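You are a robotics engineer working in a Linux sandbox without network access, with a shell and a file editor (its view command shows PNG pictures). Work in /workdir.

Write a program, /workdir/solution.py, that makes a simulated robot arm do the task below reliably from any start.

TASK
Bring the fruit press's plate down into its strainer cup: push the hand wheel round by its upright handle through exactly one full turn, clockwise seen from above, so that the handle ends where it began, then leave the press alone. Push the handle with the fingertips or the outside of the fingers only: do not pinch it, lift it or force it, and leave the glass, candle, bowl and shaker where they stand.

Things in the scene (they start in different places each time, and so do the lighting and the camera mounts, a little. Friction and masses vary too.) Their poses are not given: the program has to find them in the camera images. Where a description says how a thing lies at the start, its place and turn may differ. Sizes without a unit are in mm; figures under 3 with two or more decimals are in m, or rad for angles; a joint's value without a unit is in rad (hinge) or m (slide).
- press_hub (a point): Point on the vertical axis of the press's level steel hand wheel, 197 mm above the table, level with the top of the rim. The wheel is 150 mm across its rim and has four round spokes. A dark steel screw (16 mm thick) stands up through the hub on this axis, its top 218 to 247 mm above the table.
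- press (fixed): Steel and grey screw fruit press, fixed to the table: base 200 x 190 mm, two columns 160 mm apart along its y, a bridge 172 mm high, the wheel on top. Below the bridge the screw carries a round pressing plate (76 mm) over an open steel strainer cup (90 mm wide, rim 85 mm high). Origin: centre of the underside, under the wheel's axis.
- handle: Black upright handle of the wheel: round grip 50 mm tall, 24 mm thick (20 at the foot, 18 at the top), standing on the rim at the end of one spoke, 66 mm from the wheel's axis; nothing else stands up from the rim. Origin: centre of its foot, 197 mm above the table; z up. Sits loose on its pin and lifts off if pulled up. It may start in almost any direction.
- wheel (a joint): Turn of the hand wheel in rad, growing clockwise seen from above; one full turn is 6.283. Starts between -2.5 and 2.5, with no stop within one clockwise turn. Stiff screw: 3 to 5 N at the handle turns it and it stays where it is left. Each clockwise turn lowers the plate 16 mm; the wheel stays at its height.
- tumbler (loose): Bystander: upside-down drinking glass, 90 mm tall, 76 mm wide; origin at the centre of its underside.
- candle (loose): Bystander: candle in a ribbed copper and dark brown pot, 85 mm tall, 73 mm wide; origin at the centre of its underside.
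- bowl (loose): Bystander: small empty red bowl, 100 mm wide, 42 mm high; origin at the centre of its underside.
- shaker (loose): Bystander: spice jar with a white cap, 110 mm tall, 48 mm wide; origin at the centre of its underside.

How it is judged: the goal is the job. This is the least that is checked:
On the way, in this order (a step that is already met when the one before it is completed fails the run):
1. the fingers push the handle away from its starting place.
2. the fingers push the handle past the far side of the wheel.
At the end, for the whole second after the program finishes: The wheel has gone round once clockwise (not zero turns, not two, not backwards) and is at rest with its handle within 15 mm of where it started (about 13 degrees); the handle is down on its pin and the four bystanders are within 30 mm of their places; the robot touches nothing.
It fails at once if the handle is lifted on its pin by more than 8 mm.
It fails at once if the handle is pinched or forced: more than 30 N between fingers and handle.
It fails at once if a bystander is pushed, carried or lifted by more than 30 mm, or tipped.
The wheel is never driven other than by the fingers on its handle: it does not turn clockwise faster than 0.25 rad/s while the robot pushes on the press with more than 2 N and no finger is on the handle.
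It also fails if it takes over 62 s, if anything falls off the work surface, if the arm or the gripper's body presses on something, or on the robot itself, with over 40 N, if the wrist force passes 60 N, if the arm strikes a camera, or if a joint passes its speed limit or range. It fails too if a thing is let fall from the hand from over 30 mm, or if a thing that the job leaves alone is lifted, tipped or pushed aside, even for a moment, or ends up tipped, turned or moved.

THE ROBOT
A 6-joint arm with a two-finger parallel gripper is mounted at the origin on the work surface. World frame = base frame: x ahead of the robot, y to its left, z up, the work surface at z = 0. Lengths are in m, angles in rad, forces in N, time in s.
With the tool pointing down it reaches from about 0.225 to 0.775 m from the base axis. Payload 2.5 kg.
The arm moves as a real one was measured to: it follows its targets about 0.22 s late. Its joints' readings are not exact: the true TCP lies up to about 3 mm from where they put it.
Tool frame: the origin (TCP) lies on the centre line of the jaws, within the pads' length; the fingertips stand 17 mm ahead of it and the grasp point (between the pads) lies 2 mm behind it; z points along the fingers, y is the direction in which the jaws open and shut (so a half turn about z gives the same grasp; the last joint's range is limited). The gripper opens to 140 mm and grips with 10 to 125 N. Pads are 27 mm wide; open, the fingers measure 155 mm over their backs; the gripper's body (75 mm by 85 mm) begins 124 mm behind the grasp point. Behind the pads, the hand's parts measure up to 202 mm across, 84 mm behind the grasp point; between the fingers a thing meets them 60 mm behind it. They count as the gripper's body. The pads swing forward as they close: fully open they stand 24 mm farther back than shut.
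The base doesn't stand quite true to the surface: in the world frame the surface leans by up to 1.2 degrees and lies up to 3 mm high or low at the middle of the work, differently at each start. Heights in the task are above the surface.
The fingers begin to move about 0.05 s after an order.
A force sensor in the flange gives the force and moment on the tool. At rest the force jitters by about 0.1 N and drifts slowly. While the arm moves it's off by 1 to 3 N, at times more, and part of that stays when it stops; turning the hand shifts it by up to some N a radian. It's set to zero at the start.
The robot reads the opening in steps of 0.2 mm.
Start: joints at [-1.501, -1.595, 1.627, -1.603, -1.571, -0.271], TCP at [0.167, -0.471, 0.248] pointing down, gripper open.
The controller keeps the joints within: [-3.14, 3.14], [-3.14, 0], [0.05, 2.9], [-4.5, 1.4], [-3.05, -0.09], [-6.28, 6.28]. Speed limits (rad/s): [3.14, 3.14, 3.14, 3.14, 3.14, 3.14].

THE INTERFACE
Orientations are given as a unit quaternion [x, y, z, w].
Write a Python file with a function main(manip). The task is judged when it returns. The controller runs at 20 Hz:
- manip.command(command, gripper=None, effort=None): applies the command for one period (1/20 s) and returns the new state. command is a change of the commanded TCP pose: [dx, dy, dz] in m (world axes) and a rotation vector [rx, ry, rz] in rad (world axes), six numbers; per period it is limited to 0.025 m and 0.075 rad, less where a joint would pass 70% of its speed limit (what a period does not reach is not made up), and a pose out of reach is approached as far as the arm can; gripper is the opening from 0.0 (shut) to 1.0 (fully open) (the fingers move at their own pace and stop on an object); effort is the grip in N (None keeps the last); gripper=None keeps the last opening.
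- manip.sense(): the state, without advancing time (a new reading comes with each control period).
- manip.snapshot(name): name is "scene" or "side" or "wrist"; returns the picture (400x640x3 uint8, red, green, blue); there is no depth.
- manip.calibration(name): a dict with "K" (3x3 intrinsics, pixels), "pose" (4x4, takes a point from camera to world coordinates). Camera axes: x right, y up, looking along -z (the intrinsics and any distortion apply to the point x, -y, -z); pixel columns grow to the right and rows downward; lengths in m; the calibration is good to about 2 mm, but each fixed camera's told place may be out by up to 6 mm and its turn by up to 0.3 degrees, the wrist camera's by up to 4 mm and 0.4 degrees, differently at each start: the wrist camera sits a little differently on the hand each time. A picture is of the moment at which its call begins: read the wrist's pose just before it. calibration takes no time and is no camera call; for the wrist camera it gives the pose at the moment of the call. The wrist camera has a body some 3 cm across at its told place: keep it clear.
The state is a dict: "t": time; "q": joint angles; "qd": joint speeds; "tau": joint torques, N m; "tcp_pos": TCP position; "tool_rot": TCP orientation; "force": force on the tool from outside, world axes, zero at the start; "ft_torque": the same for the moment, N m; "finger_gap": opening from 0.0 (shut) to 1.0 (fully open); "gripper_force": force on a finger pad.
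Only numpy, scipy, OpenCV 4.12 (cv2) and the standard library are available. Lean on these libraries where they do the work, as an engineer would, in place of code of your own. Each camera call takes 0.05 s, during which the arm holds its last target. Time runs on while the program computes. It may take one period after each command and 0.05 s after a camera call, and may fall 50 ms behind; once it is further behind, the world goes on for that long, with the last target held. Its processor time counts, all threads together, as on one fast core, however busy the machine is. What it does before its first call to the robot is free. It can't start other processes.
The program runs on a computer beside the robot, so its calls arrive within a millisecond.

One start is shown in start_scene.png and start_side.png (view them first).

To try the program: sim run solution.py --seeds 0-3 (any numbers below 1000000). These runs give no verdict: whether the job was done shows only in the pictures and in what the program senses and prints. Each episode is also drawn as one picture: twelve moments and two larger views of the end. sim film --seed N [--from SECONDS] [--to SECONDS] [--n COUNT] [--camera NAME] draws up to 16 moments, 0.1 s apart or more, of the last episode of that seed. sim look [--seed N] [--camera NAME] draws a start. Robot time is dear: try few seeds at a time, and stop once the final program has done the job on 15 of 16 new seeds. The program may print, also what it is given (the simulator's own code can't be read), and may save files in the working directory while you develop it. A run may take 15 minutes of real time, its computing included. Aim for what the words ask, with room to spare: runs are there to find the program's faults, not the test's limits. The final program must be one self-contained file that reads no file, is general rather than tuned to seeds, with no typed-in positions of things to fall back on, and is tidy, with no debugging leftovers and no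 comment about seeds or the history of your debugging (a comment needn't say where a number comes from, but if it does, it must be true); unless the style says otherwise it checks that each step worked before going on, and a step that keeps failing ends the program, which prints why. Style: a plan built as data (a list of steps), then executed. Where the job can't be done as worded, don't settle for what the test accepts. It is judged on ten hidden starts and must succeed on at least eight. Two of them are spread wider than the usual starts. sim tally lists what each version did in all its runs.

View /workdir/start_scene.png

View /workdir/start_side.png

```bash
cd /workdir; ls -la; sim --help; sim run --help; sim look --help; nproc
```

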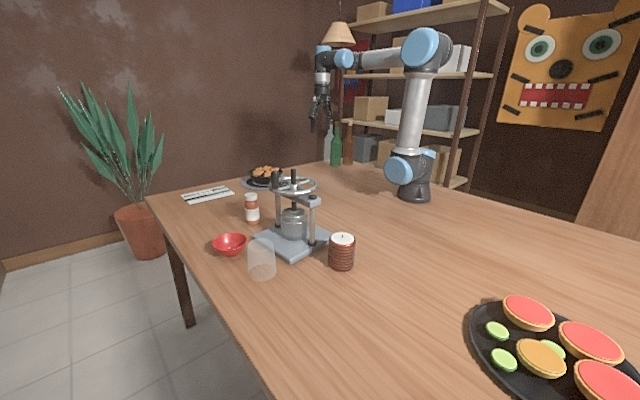

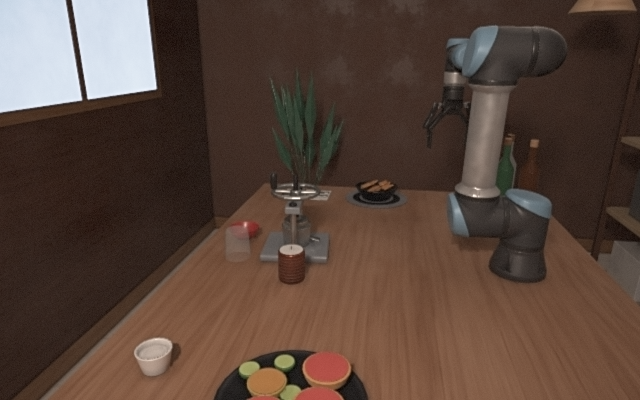

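```text
total 724
drwxr-xr-x  3 agent agent   4096 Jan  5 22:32 .
drwxr-xr-x 23 root  root    4096 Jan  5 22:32 ..
drwxr-xr-x  2 agent agent   4096 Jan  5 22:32 pics
-rw-r--r--  1 agent agent 392615 Jan  1  1970 start_scene.png
-rw-r--r--  1 agent agent 332485 Jan  1  1970 start_side.png
usage: sim [-h] {run,look,film,tally} ...

positional arguments:
  {run,look,film,tally}

options:
  -h, --help            show this help message and exit
usage: sim run [-h] [--seeds SEEDS] [--film] program

positional arguments:
  program

options:
  -h, --help     show this help message and exit
  --seeds SEEDS
  --film
usage: sim look [-h] [--seed SEED] [--camera CAMERA]

options:
  -h, --help       show this help message and exit
  --seed SEED
  --camera CAMERA
4
```

```bash
cd /workdir; for s in 1 2 3; do sim look --seed $s; done; sim look --seed 0 --camera wrist; ls pics
cat > p0.py <<'E'
import numpy as np, cv2
np.set_printoptions(precision=4,suppress=True)
def main(m):
    print(m.sense())
    for n in ("scene","side","wrist"):
        print(n,m.calibration(n))
E
sim run p0.py --seeds 0
```

```text
picture: /workdir/pics/look_1.png
picture: /workdir/pics/look_2.png
picture: /workdir/pics/look_3.png
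picture: /workdir/pics/look_4.png
look_1.png
look_2.png
look_3.png
look_4.png
seed 0: ran (1.3 s)
  peaks (forces smoothed over 0.04 s; joint_speed as a share of its limit): {'wrist_N': 0.02, 'joint_speed': 0.0}
  printed:
    {'t': 0.0, 'q': array([-1.5013, -1.5945,  1.6272, -1.6035, -1.5708, -0.2713]), 'qd': array([ 0.0004, -0.0002, -0.0007, -0.    , -0.0004,  0.0001]), 'tau': array([ -0.1754, -22.0697, -23.7337,  -2.6662,  -0.0027,   0.0032]), 'tcp_pos': array([ 0.1671, -0.4713,  0.2482]), 'tool_rot': array([ 0.8168, -0.577 , -0.    ,  0.    ]), 'force': array([0., 0., 0.]), 'ft_torque': array([-0.    , -0.0006,  0.0003]), 'gripper_force': 0.0, 'finger_gap': 0.9997499999999999}
    scene {'K': array([[269.7849,   0.    , 316.2434],
           [  0.    , 269.7849, 198.1554],
           [  0.    ,   0.    ,   1.    ]]), 'pose': array([[-0.7788, -0.2496,  0.5755,  1.068 ],
           [ 0.6271, -0.3336,  0.7039,  0.5954],
           [ 0.0163,  0.909 ,  0.4164,  0.4894],
           [ 0.    ,  0.    ,  0.    ,  1.    ]])}
    side {'K': array([[445.2642,   0.    , 319.6143],
           [  0.    , 445.2642, 203.2538],
           [  0.    ,   0.    ,   1.    ]]), 'pose': array([[-0.9843,  0.0735, -0.1607,  0.3734],
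           [-0.1759, -0.3187,  0.9314,  1.1896],
           [ 0.0173,  0.945 ,  0.3266,  0.5598],
           [ 0.    ,  0.    ,  0.    ,  1.    ]])}
    wrist {'K': array([[400.1041,   0.    , 321.5208],
           [  0.    , 400.1041, 199.2815],
           [  0.    ,   0.    ,   1.    ]]), 'pose': array([[-0.9426,  0.3244,  0.0797,  0.2052],
           [-0.334 , -0.916 , -0.2223, -0.5419],
           [ 0.0009, -0.2362,  0.9717,  0.4539],
           [ 0.    ,  0.    ,  0.    ,  1.    ]])}
1 run
```

View /workdir/pics/look_1.png

View /workdir/pics/look_2.png

View /workdir/pics/look_4.png

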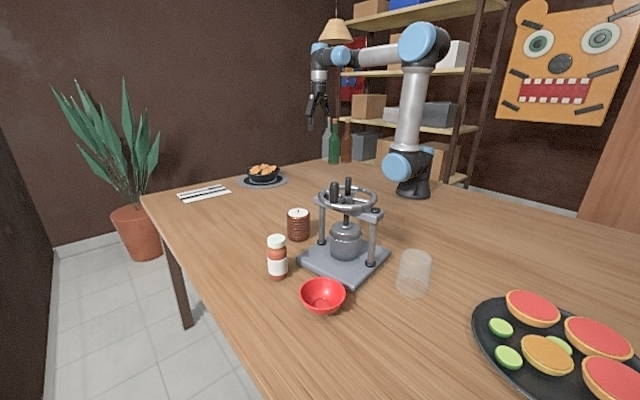

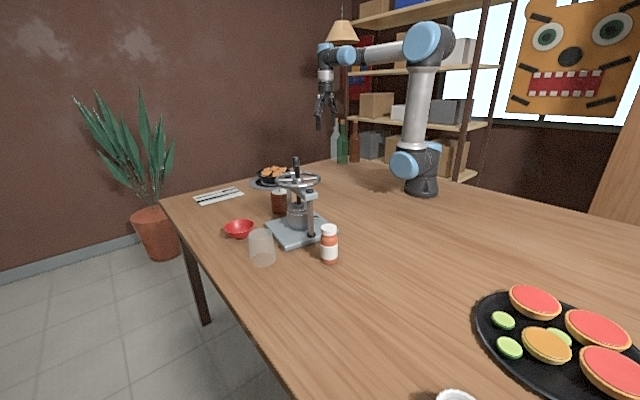

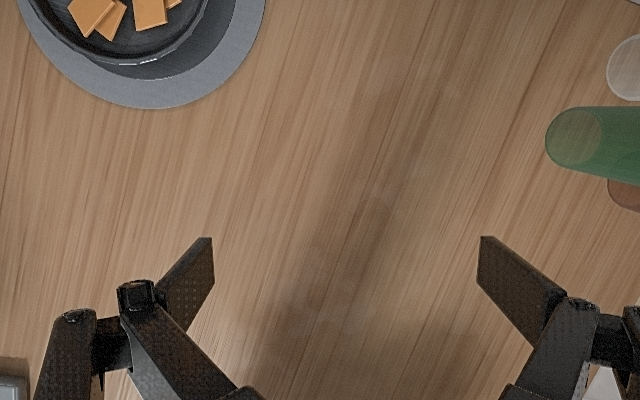

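```bash
cd /workdir; mkdir -p data; cat > p1.py <<'E'
import numpy as np, cv2, pickle, time
from scipy.spatial.transform import Rotation as R
np.set_printoptions(precision=4,suppress=True)
def main(m):
    s=m.sense(); p=s['tcp_pos'].copy(); M=R.from_quat(s['tool_rot']).as_matrix(); yaw=np.arctan2(M[1,0],M[0,0])
    cur=np.r_[p,yaw]; out=[]
    def snap(n):
        c=m.calibration(n); out.append((n,c,m.snapshot(n),m.sense()))
    def go(t,T,g=None):
        nonlocal cur
        n=int(T*20); a=cur.copy(); t=np.array(t)
        for i in range(1,n+1):
            u=i/n; u=u*u*(3-2*u); x=a+(t-a)*u; d=x-cur; m.command([*d[:3],0,0,d[3]],gripper=g); cur=x
        for i in range(12): s=m.command([0]*6)
        print(s['t'],s['tcp_pos'],s['q'],s['force'])
    snap('scene');snap('side')
    go([0.25,-0.43,0.40,-1.0],1.2)
    go([0.52,0,0.46,0],2.5); snap('wrist')
    go([0.54,0,0.32,0],1.5,0.); snap('wrist');snap('side');snap('scene')
    pickle.dump(out,open('data/s_%d.pkl'%(abs(out[0][1]['pose'][0,3])*1e6),'wb'))
E
sim run p1.py --seeds 0-3
cat > mont.py <<'E'
import pickle,glob,cv2,numpy as np
rows=[]
for f in sorted(glob.glob('data/s_*.pkl')):
    o=pickle.load(open(f,'rb')); rows.append(np.hstack([o[2][2],o[3][2]]))
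cv2.imwrite('m.png',np.vstack(rows)[...,::-1])
E
python3 mont.py
```

View /workdir/m.png

```text
seed 0: ran (8.6 s)
  peaks (forces smoothed over 0.04 s; joint_speed as a share of its limit): {'wrist_N': 0.72, 'joint_speed': 0.22}
  printed:
    1.9 [ 0.25   -0.43    0.3999] [-1.317  -1.5415  1.1791 -1.2085 -1.5708 -0.3169] [-1.9793  0.6118 -0.8253]
    5.0 [ 0.52   -0.0001  0.46  ] [-0.2608 -1.4105  0.8622 -1.0226 -1.5708 -0.2606] [-10.5846  -4.6198  -0.3406]
    7.15 [ 0.54   -0.      0.3201] [-0.2508 -1.4865  1.3317 -1.416  -1.5708 -0.2508] [-10.6695  -4.129   -0.1099]
seed 1: ran (8.6 s)
  peaks (forces smoothed over 0.04 s; joint_speed as a share of its limit): {'wrist_N': 0.72, 'joint_speed': 0.22}
  printed:
    1.9 [ 0.2499 -0.43    0.3999] [-1.3171 -1.5415  1.1792 -1.2085 -1.5708 -0.3169] [ 1.2094  1.0704 -0.3518]
    5.0 [ 0.52   -0.0001  0.46  ] [-0.2608 -1.4105  0.8623 -1.0226 -1.5708 -0.2606] [2.0999 6.6347 0.267 ]
    7.15 [ 0.54   -0.      0.3201] [-0.2508 -1.4865  1.3317 -1.416  -1.5708 -0.2508] [2.7573 7.2914 0.5217]
seed 2: ran (8.6 s)
  peaks (forces smoothed over 0.04 s; joint_speed as a share of its limit): {'wrist_N': 0.74, 'joint_speed': 0.22}
  printed:
    1.9 [ 0.2499 -0.43    0.3999] [-1.3171 -1.5415  1.1792 -1.2085 -1.5708 -0.3169] [-0.175   0.0506 -0.5634]
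    5.0 [ 0.52   -0.0001  0.46  ] [-0.2608 -1.4105  0.8623 -1.0226 -1.5708 -0.2606] [-0.0278  2.2209 -0.1733]
    7.15 [ 0.54   -0.      0.3201] [-0.2508 -1.4865  1.3317 -1.416  -1.5708 -0.2508] [-0.4143  2.5966  0.6193]
seed 3: ran (8.6 s)
  peaks (forces smoothed over 0.04 s; joint_speed as a share of its limit): {'wrist_N': 0.73, 'joint_speed': 0.22}
  printed:
    1.9 [ 0.2499 -0.43    0.3999] [-1.3171 -1.5415  1.1791 -1.2085 -1.5708 -0.3169] [-1.0491 -0.4989 -0.7831]
    5.0 [ 0.52   -0.0001  0.46  ] [-0.2608 -1.4105  0.8622 -1.0226 -1.5708 -0.2606] [-2.9233  0.1745 -0.8858]
    7.15 [ 0.54   -0.      0.3201] [-0.2508 -1.4865  1.3317 -1.416  -1.5708 -0.2508] [-2.4497 -0.1213 -0.2892]
seed 0 drawn, picture: /workdir/pics/film_5_0.png
seed 1 drawn, picture: /workdir/pics/film_5_1.png
seed 2 drawn, picture: /workdir/pics/film_5_2.png
seed 3 drawn, picture: /workdir/pics/film_5_3.png
4 run
```

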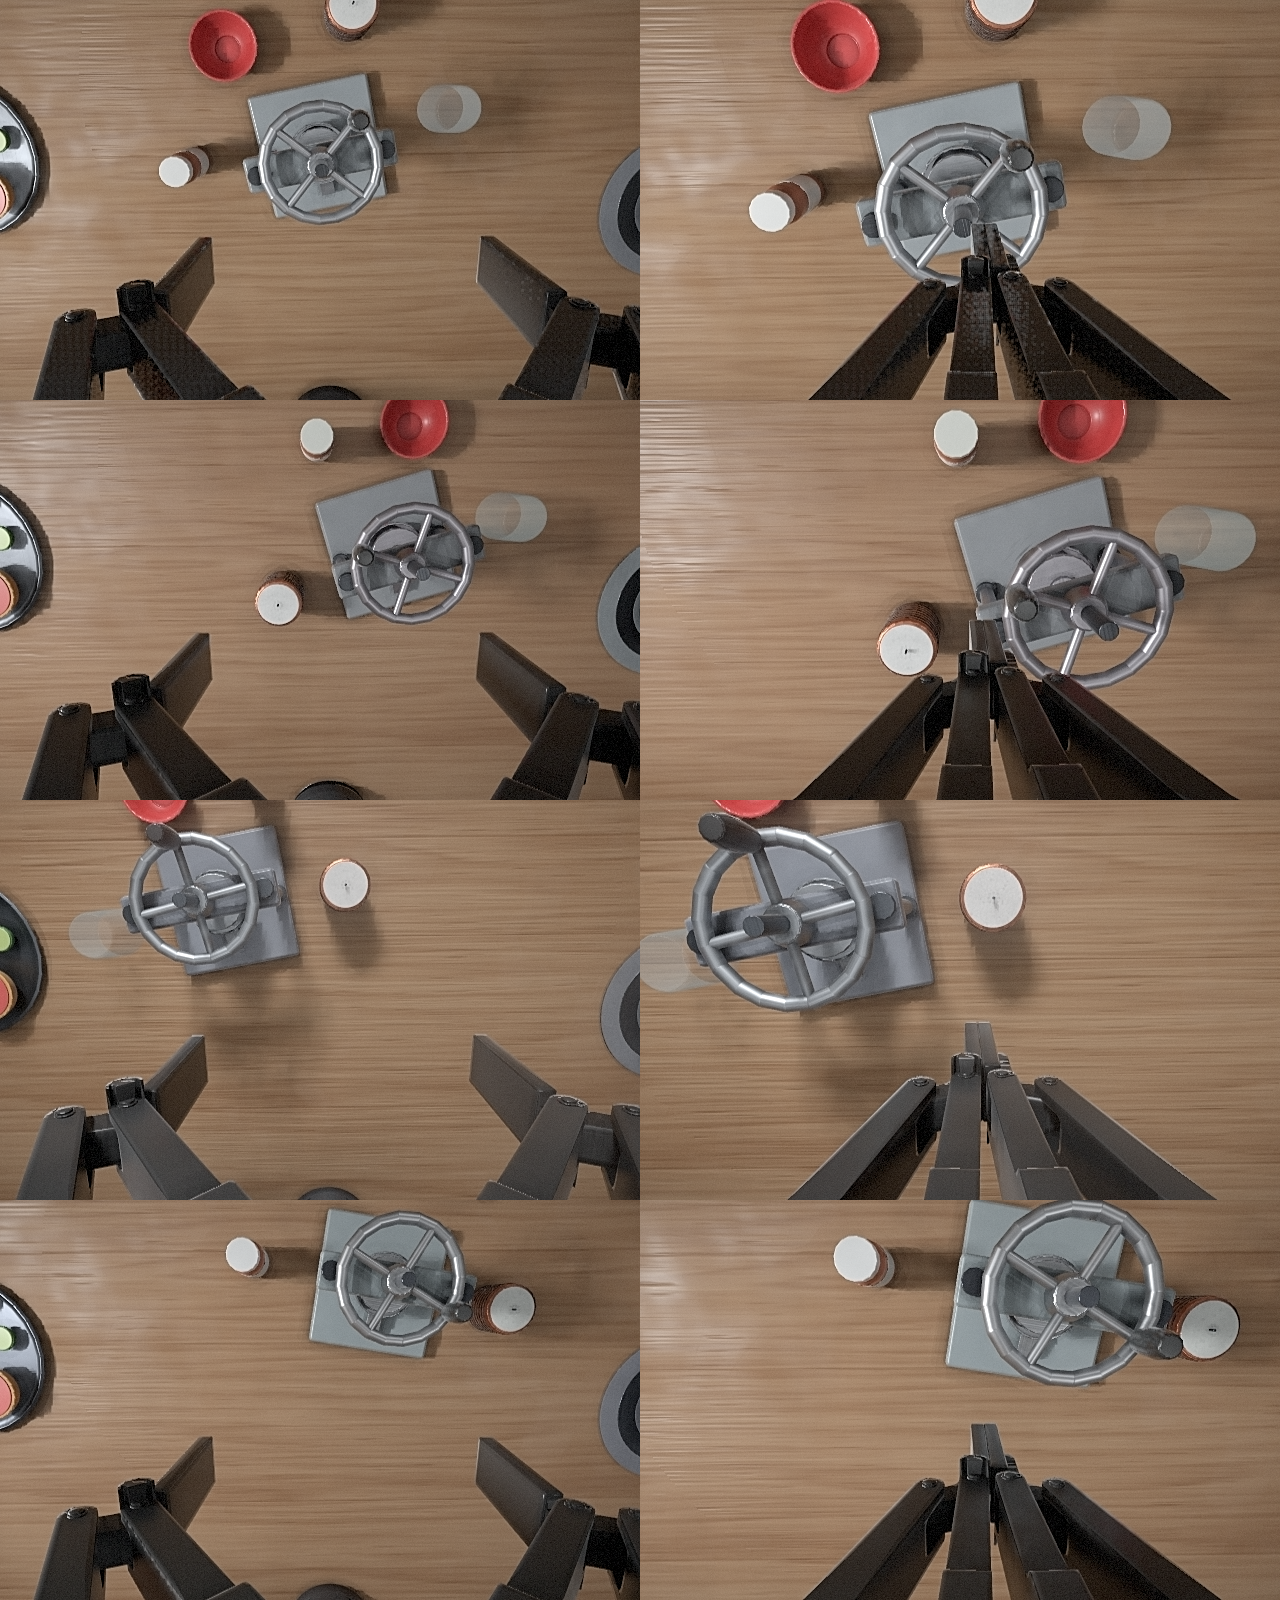

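```bash
cd /workdir; cat > v0.py <<'E'
import pickle,glob,cv2,numpy as np,time
def project(c,P):
    q=(P-c['pose'][:3,3])@c['pose'][:3,:3]*[1,-1,-1]; u=q@c['K'].T
    return (u[...,:2]/u[...,2:]).astype(np.float32)
def plan(c,im,ctr,half,res,z):
    a=np.arange(-half,half+res/2,res); X,Y=np.meshgrid(ctr[0]+a,ctr[1]+a)
    uv=project(c,np.dstack([X,Y,0*X+z])); return cv2.remap(im,uv,None,cv2.INTER_CUBIC,borderMode=cv2.BORDER_REPLICATE),X,Y
rows=[]
for f in sorted(glob.glob('data/s_*.pkl')):
    o=pickle.load(open(f,'rb')); _,c,im,_=o[2]
    t=time.time(); res=.0015
    p,X,Y=plan(c,im,(.52,0),.42,res,.191)
    g=cv2.GaussianBlur(p.astype(np.float32),(0,0),.8); gx=cv2.Sobel(g,-1,1,0)/8; gy=cv2.Sobel(g,-1,0,1)/8
    n=(gx*gx+gy*gy).sum(2)+50; A=(gx*gx-gy*gy).sum(2)/n; B=(2*gx*gy).sum(2)/n
    a=np.arange(-55,56)*res; x,y=np.meshgrid(a,a); r=np.hypot(x,y); th=np.arctan2(y,x); w=(abs(r-.069)<.007)*1.; w/=w.sum()
    S=cv2.filter2D(A,-1,w*np.cos(2*th))+cv2.filter2D(B,-1,w*np.sin(2*th))
    i=np.unravel_index(S.argmax(),S.shape); ctr=(X[i],Y[i]); print(f,ctr,S.max(),S[np.hypot(X-ctr[0],Y-ctr[1])>.03].max(),time.time()-t)
    r=[plan(o[k][1],o[k][2],ctr,.11,.0005,.191)[0] for k in (2,3)]
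    for q in r: 
        for k in range(0,360,20): cv2.ellipse(q,(220,220),(150,150),0,k,k+5,(0,255,0))
    uv=project(o[4][1],o[4][3]['tcp_pos']); r.append(cv2.resize(cv2.getRectSubPix(o[4][2],(130,130),tuple(map(float,uv))),(441,441),interpolation=cv2.INTER_CUBIC)); r[-1]=cv2.convertScaleAbs(r[-1],alpha=2.2)
    rows.append(np.hstack(r))
cv2.imwrite('m.png',np.vstack(rows)[...,::-1])
E
python3 v0.py
```

View /workdir/m.png

```text
data/s_1067950.pkl (np.float64(0.5260000000000005), np.float64(0.0135000000000004)) 0.71020985 0.3651573 0.08655118942260742
data/s_1076934.pkl (np.float64(0.5260000000000005), np.float64(-0.0959999999999997)) 0.73532224 0.34286213 0.06958961486816406
data/s_1077796.pkl (np.float64(0.6025000000000005), np.float64(0.15900000000000053)) 0.70338017 0.31992722 0.06774544715881348
data/s_1085425.pkl (np.float64(0.6235000000000006), np.float64(-0.07649999999999968)) 0.68738353 0.32559967 0.06586503982543945
```

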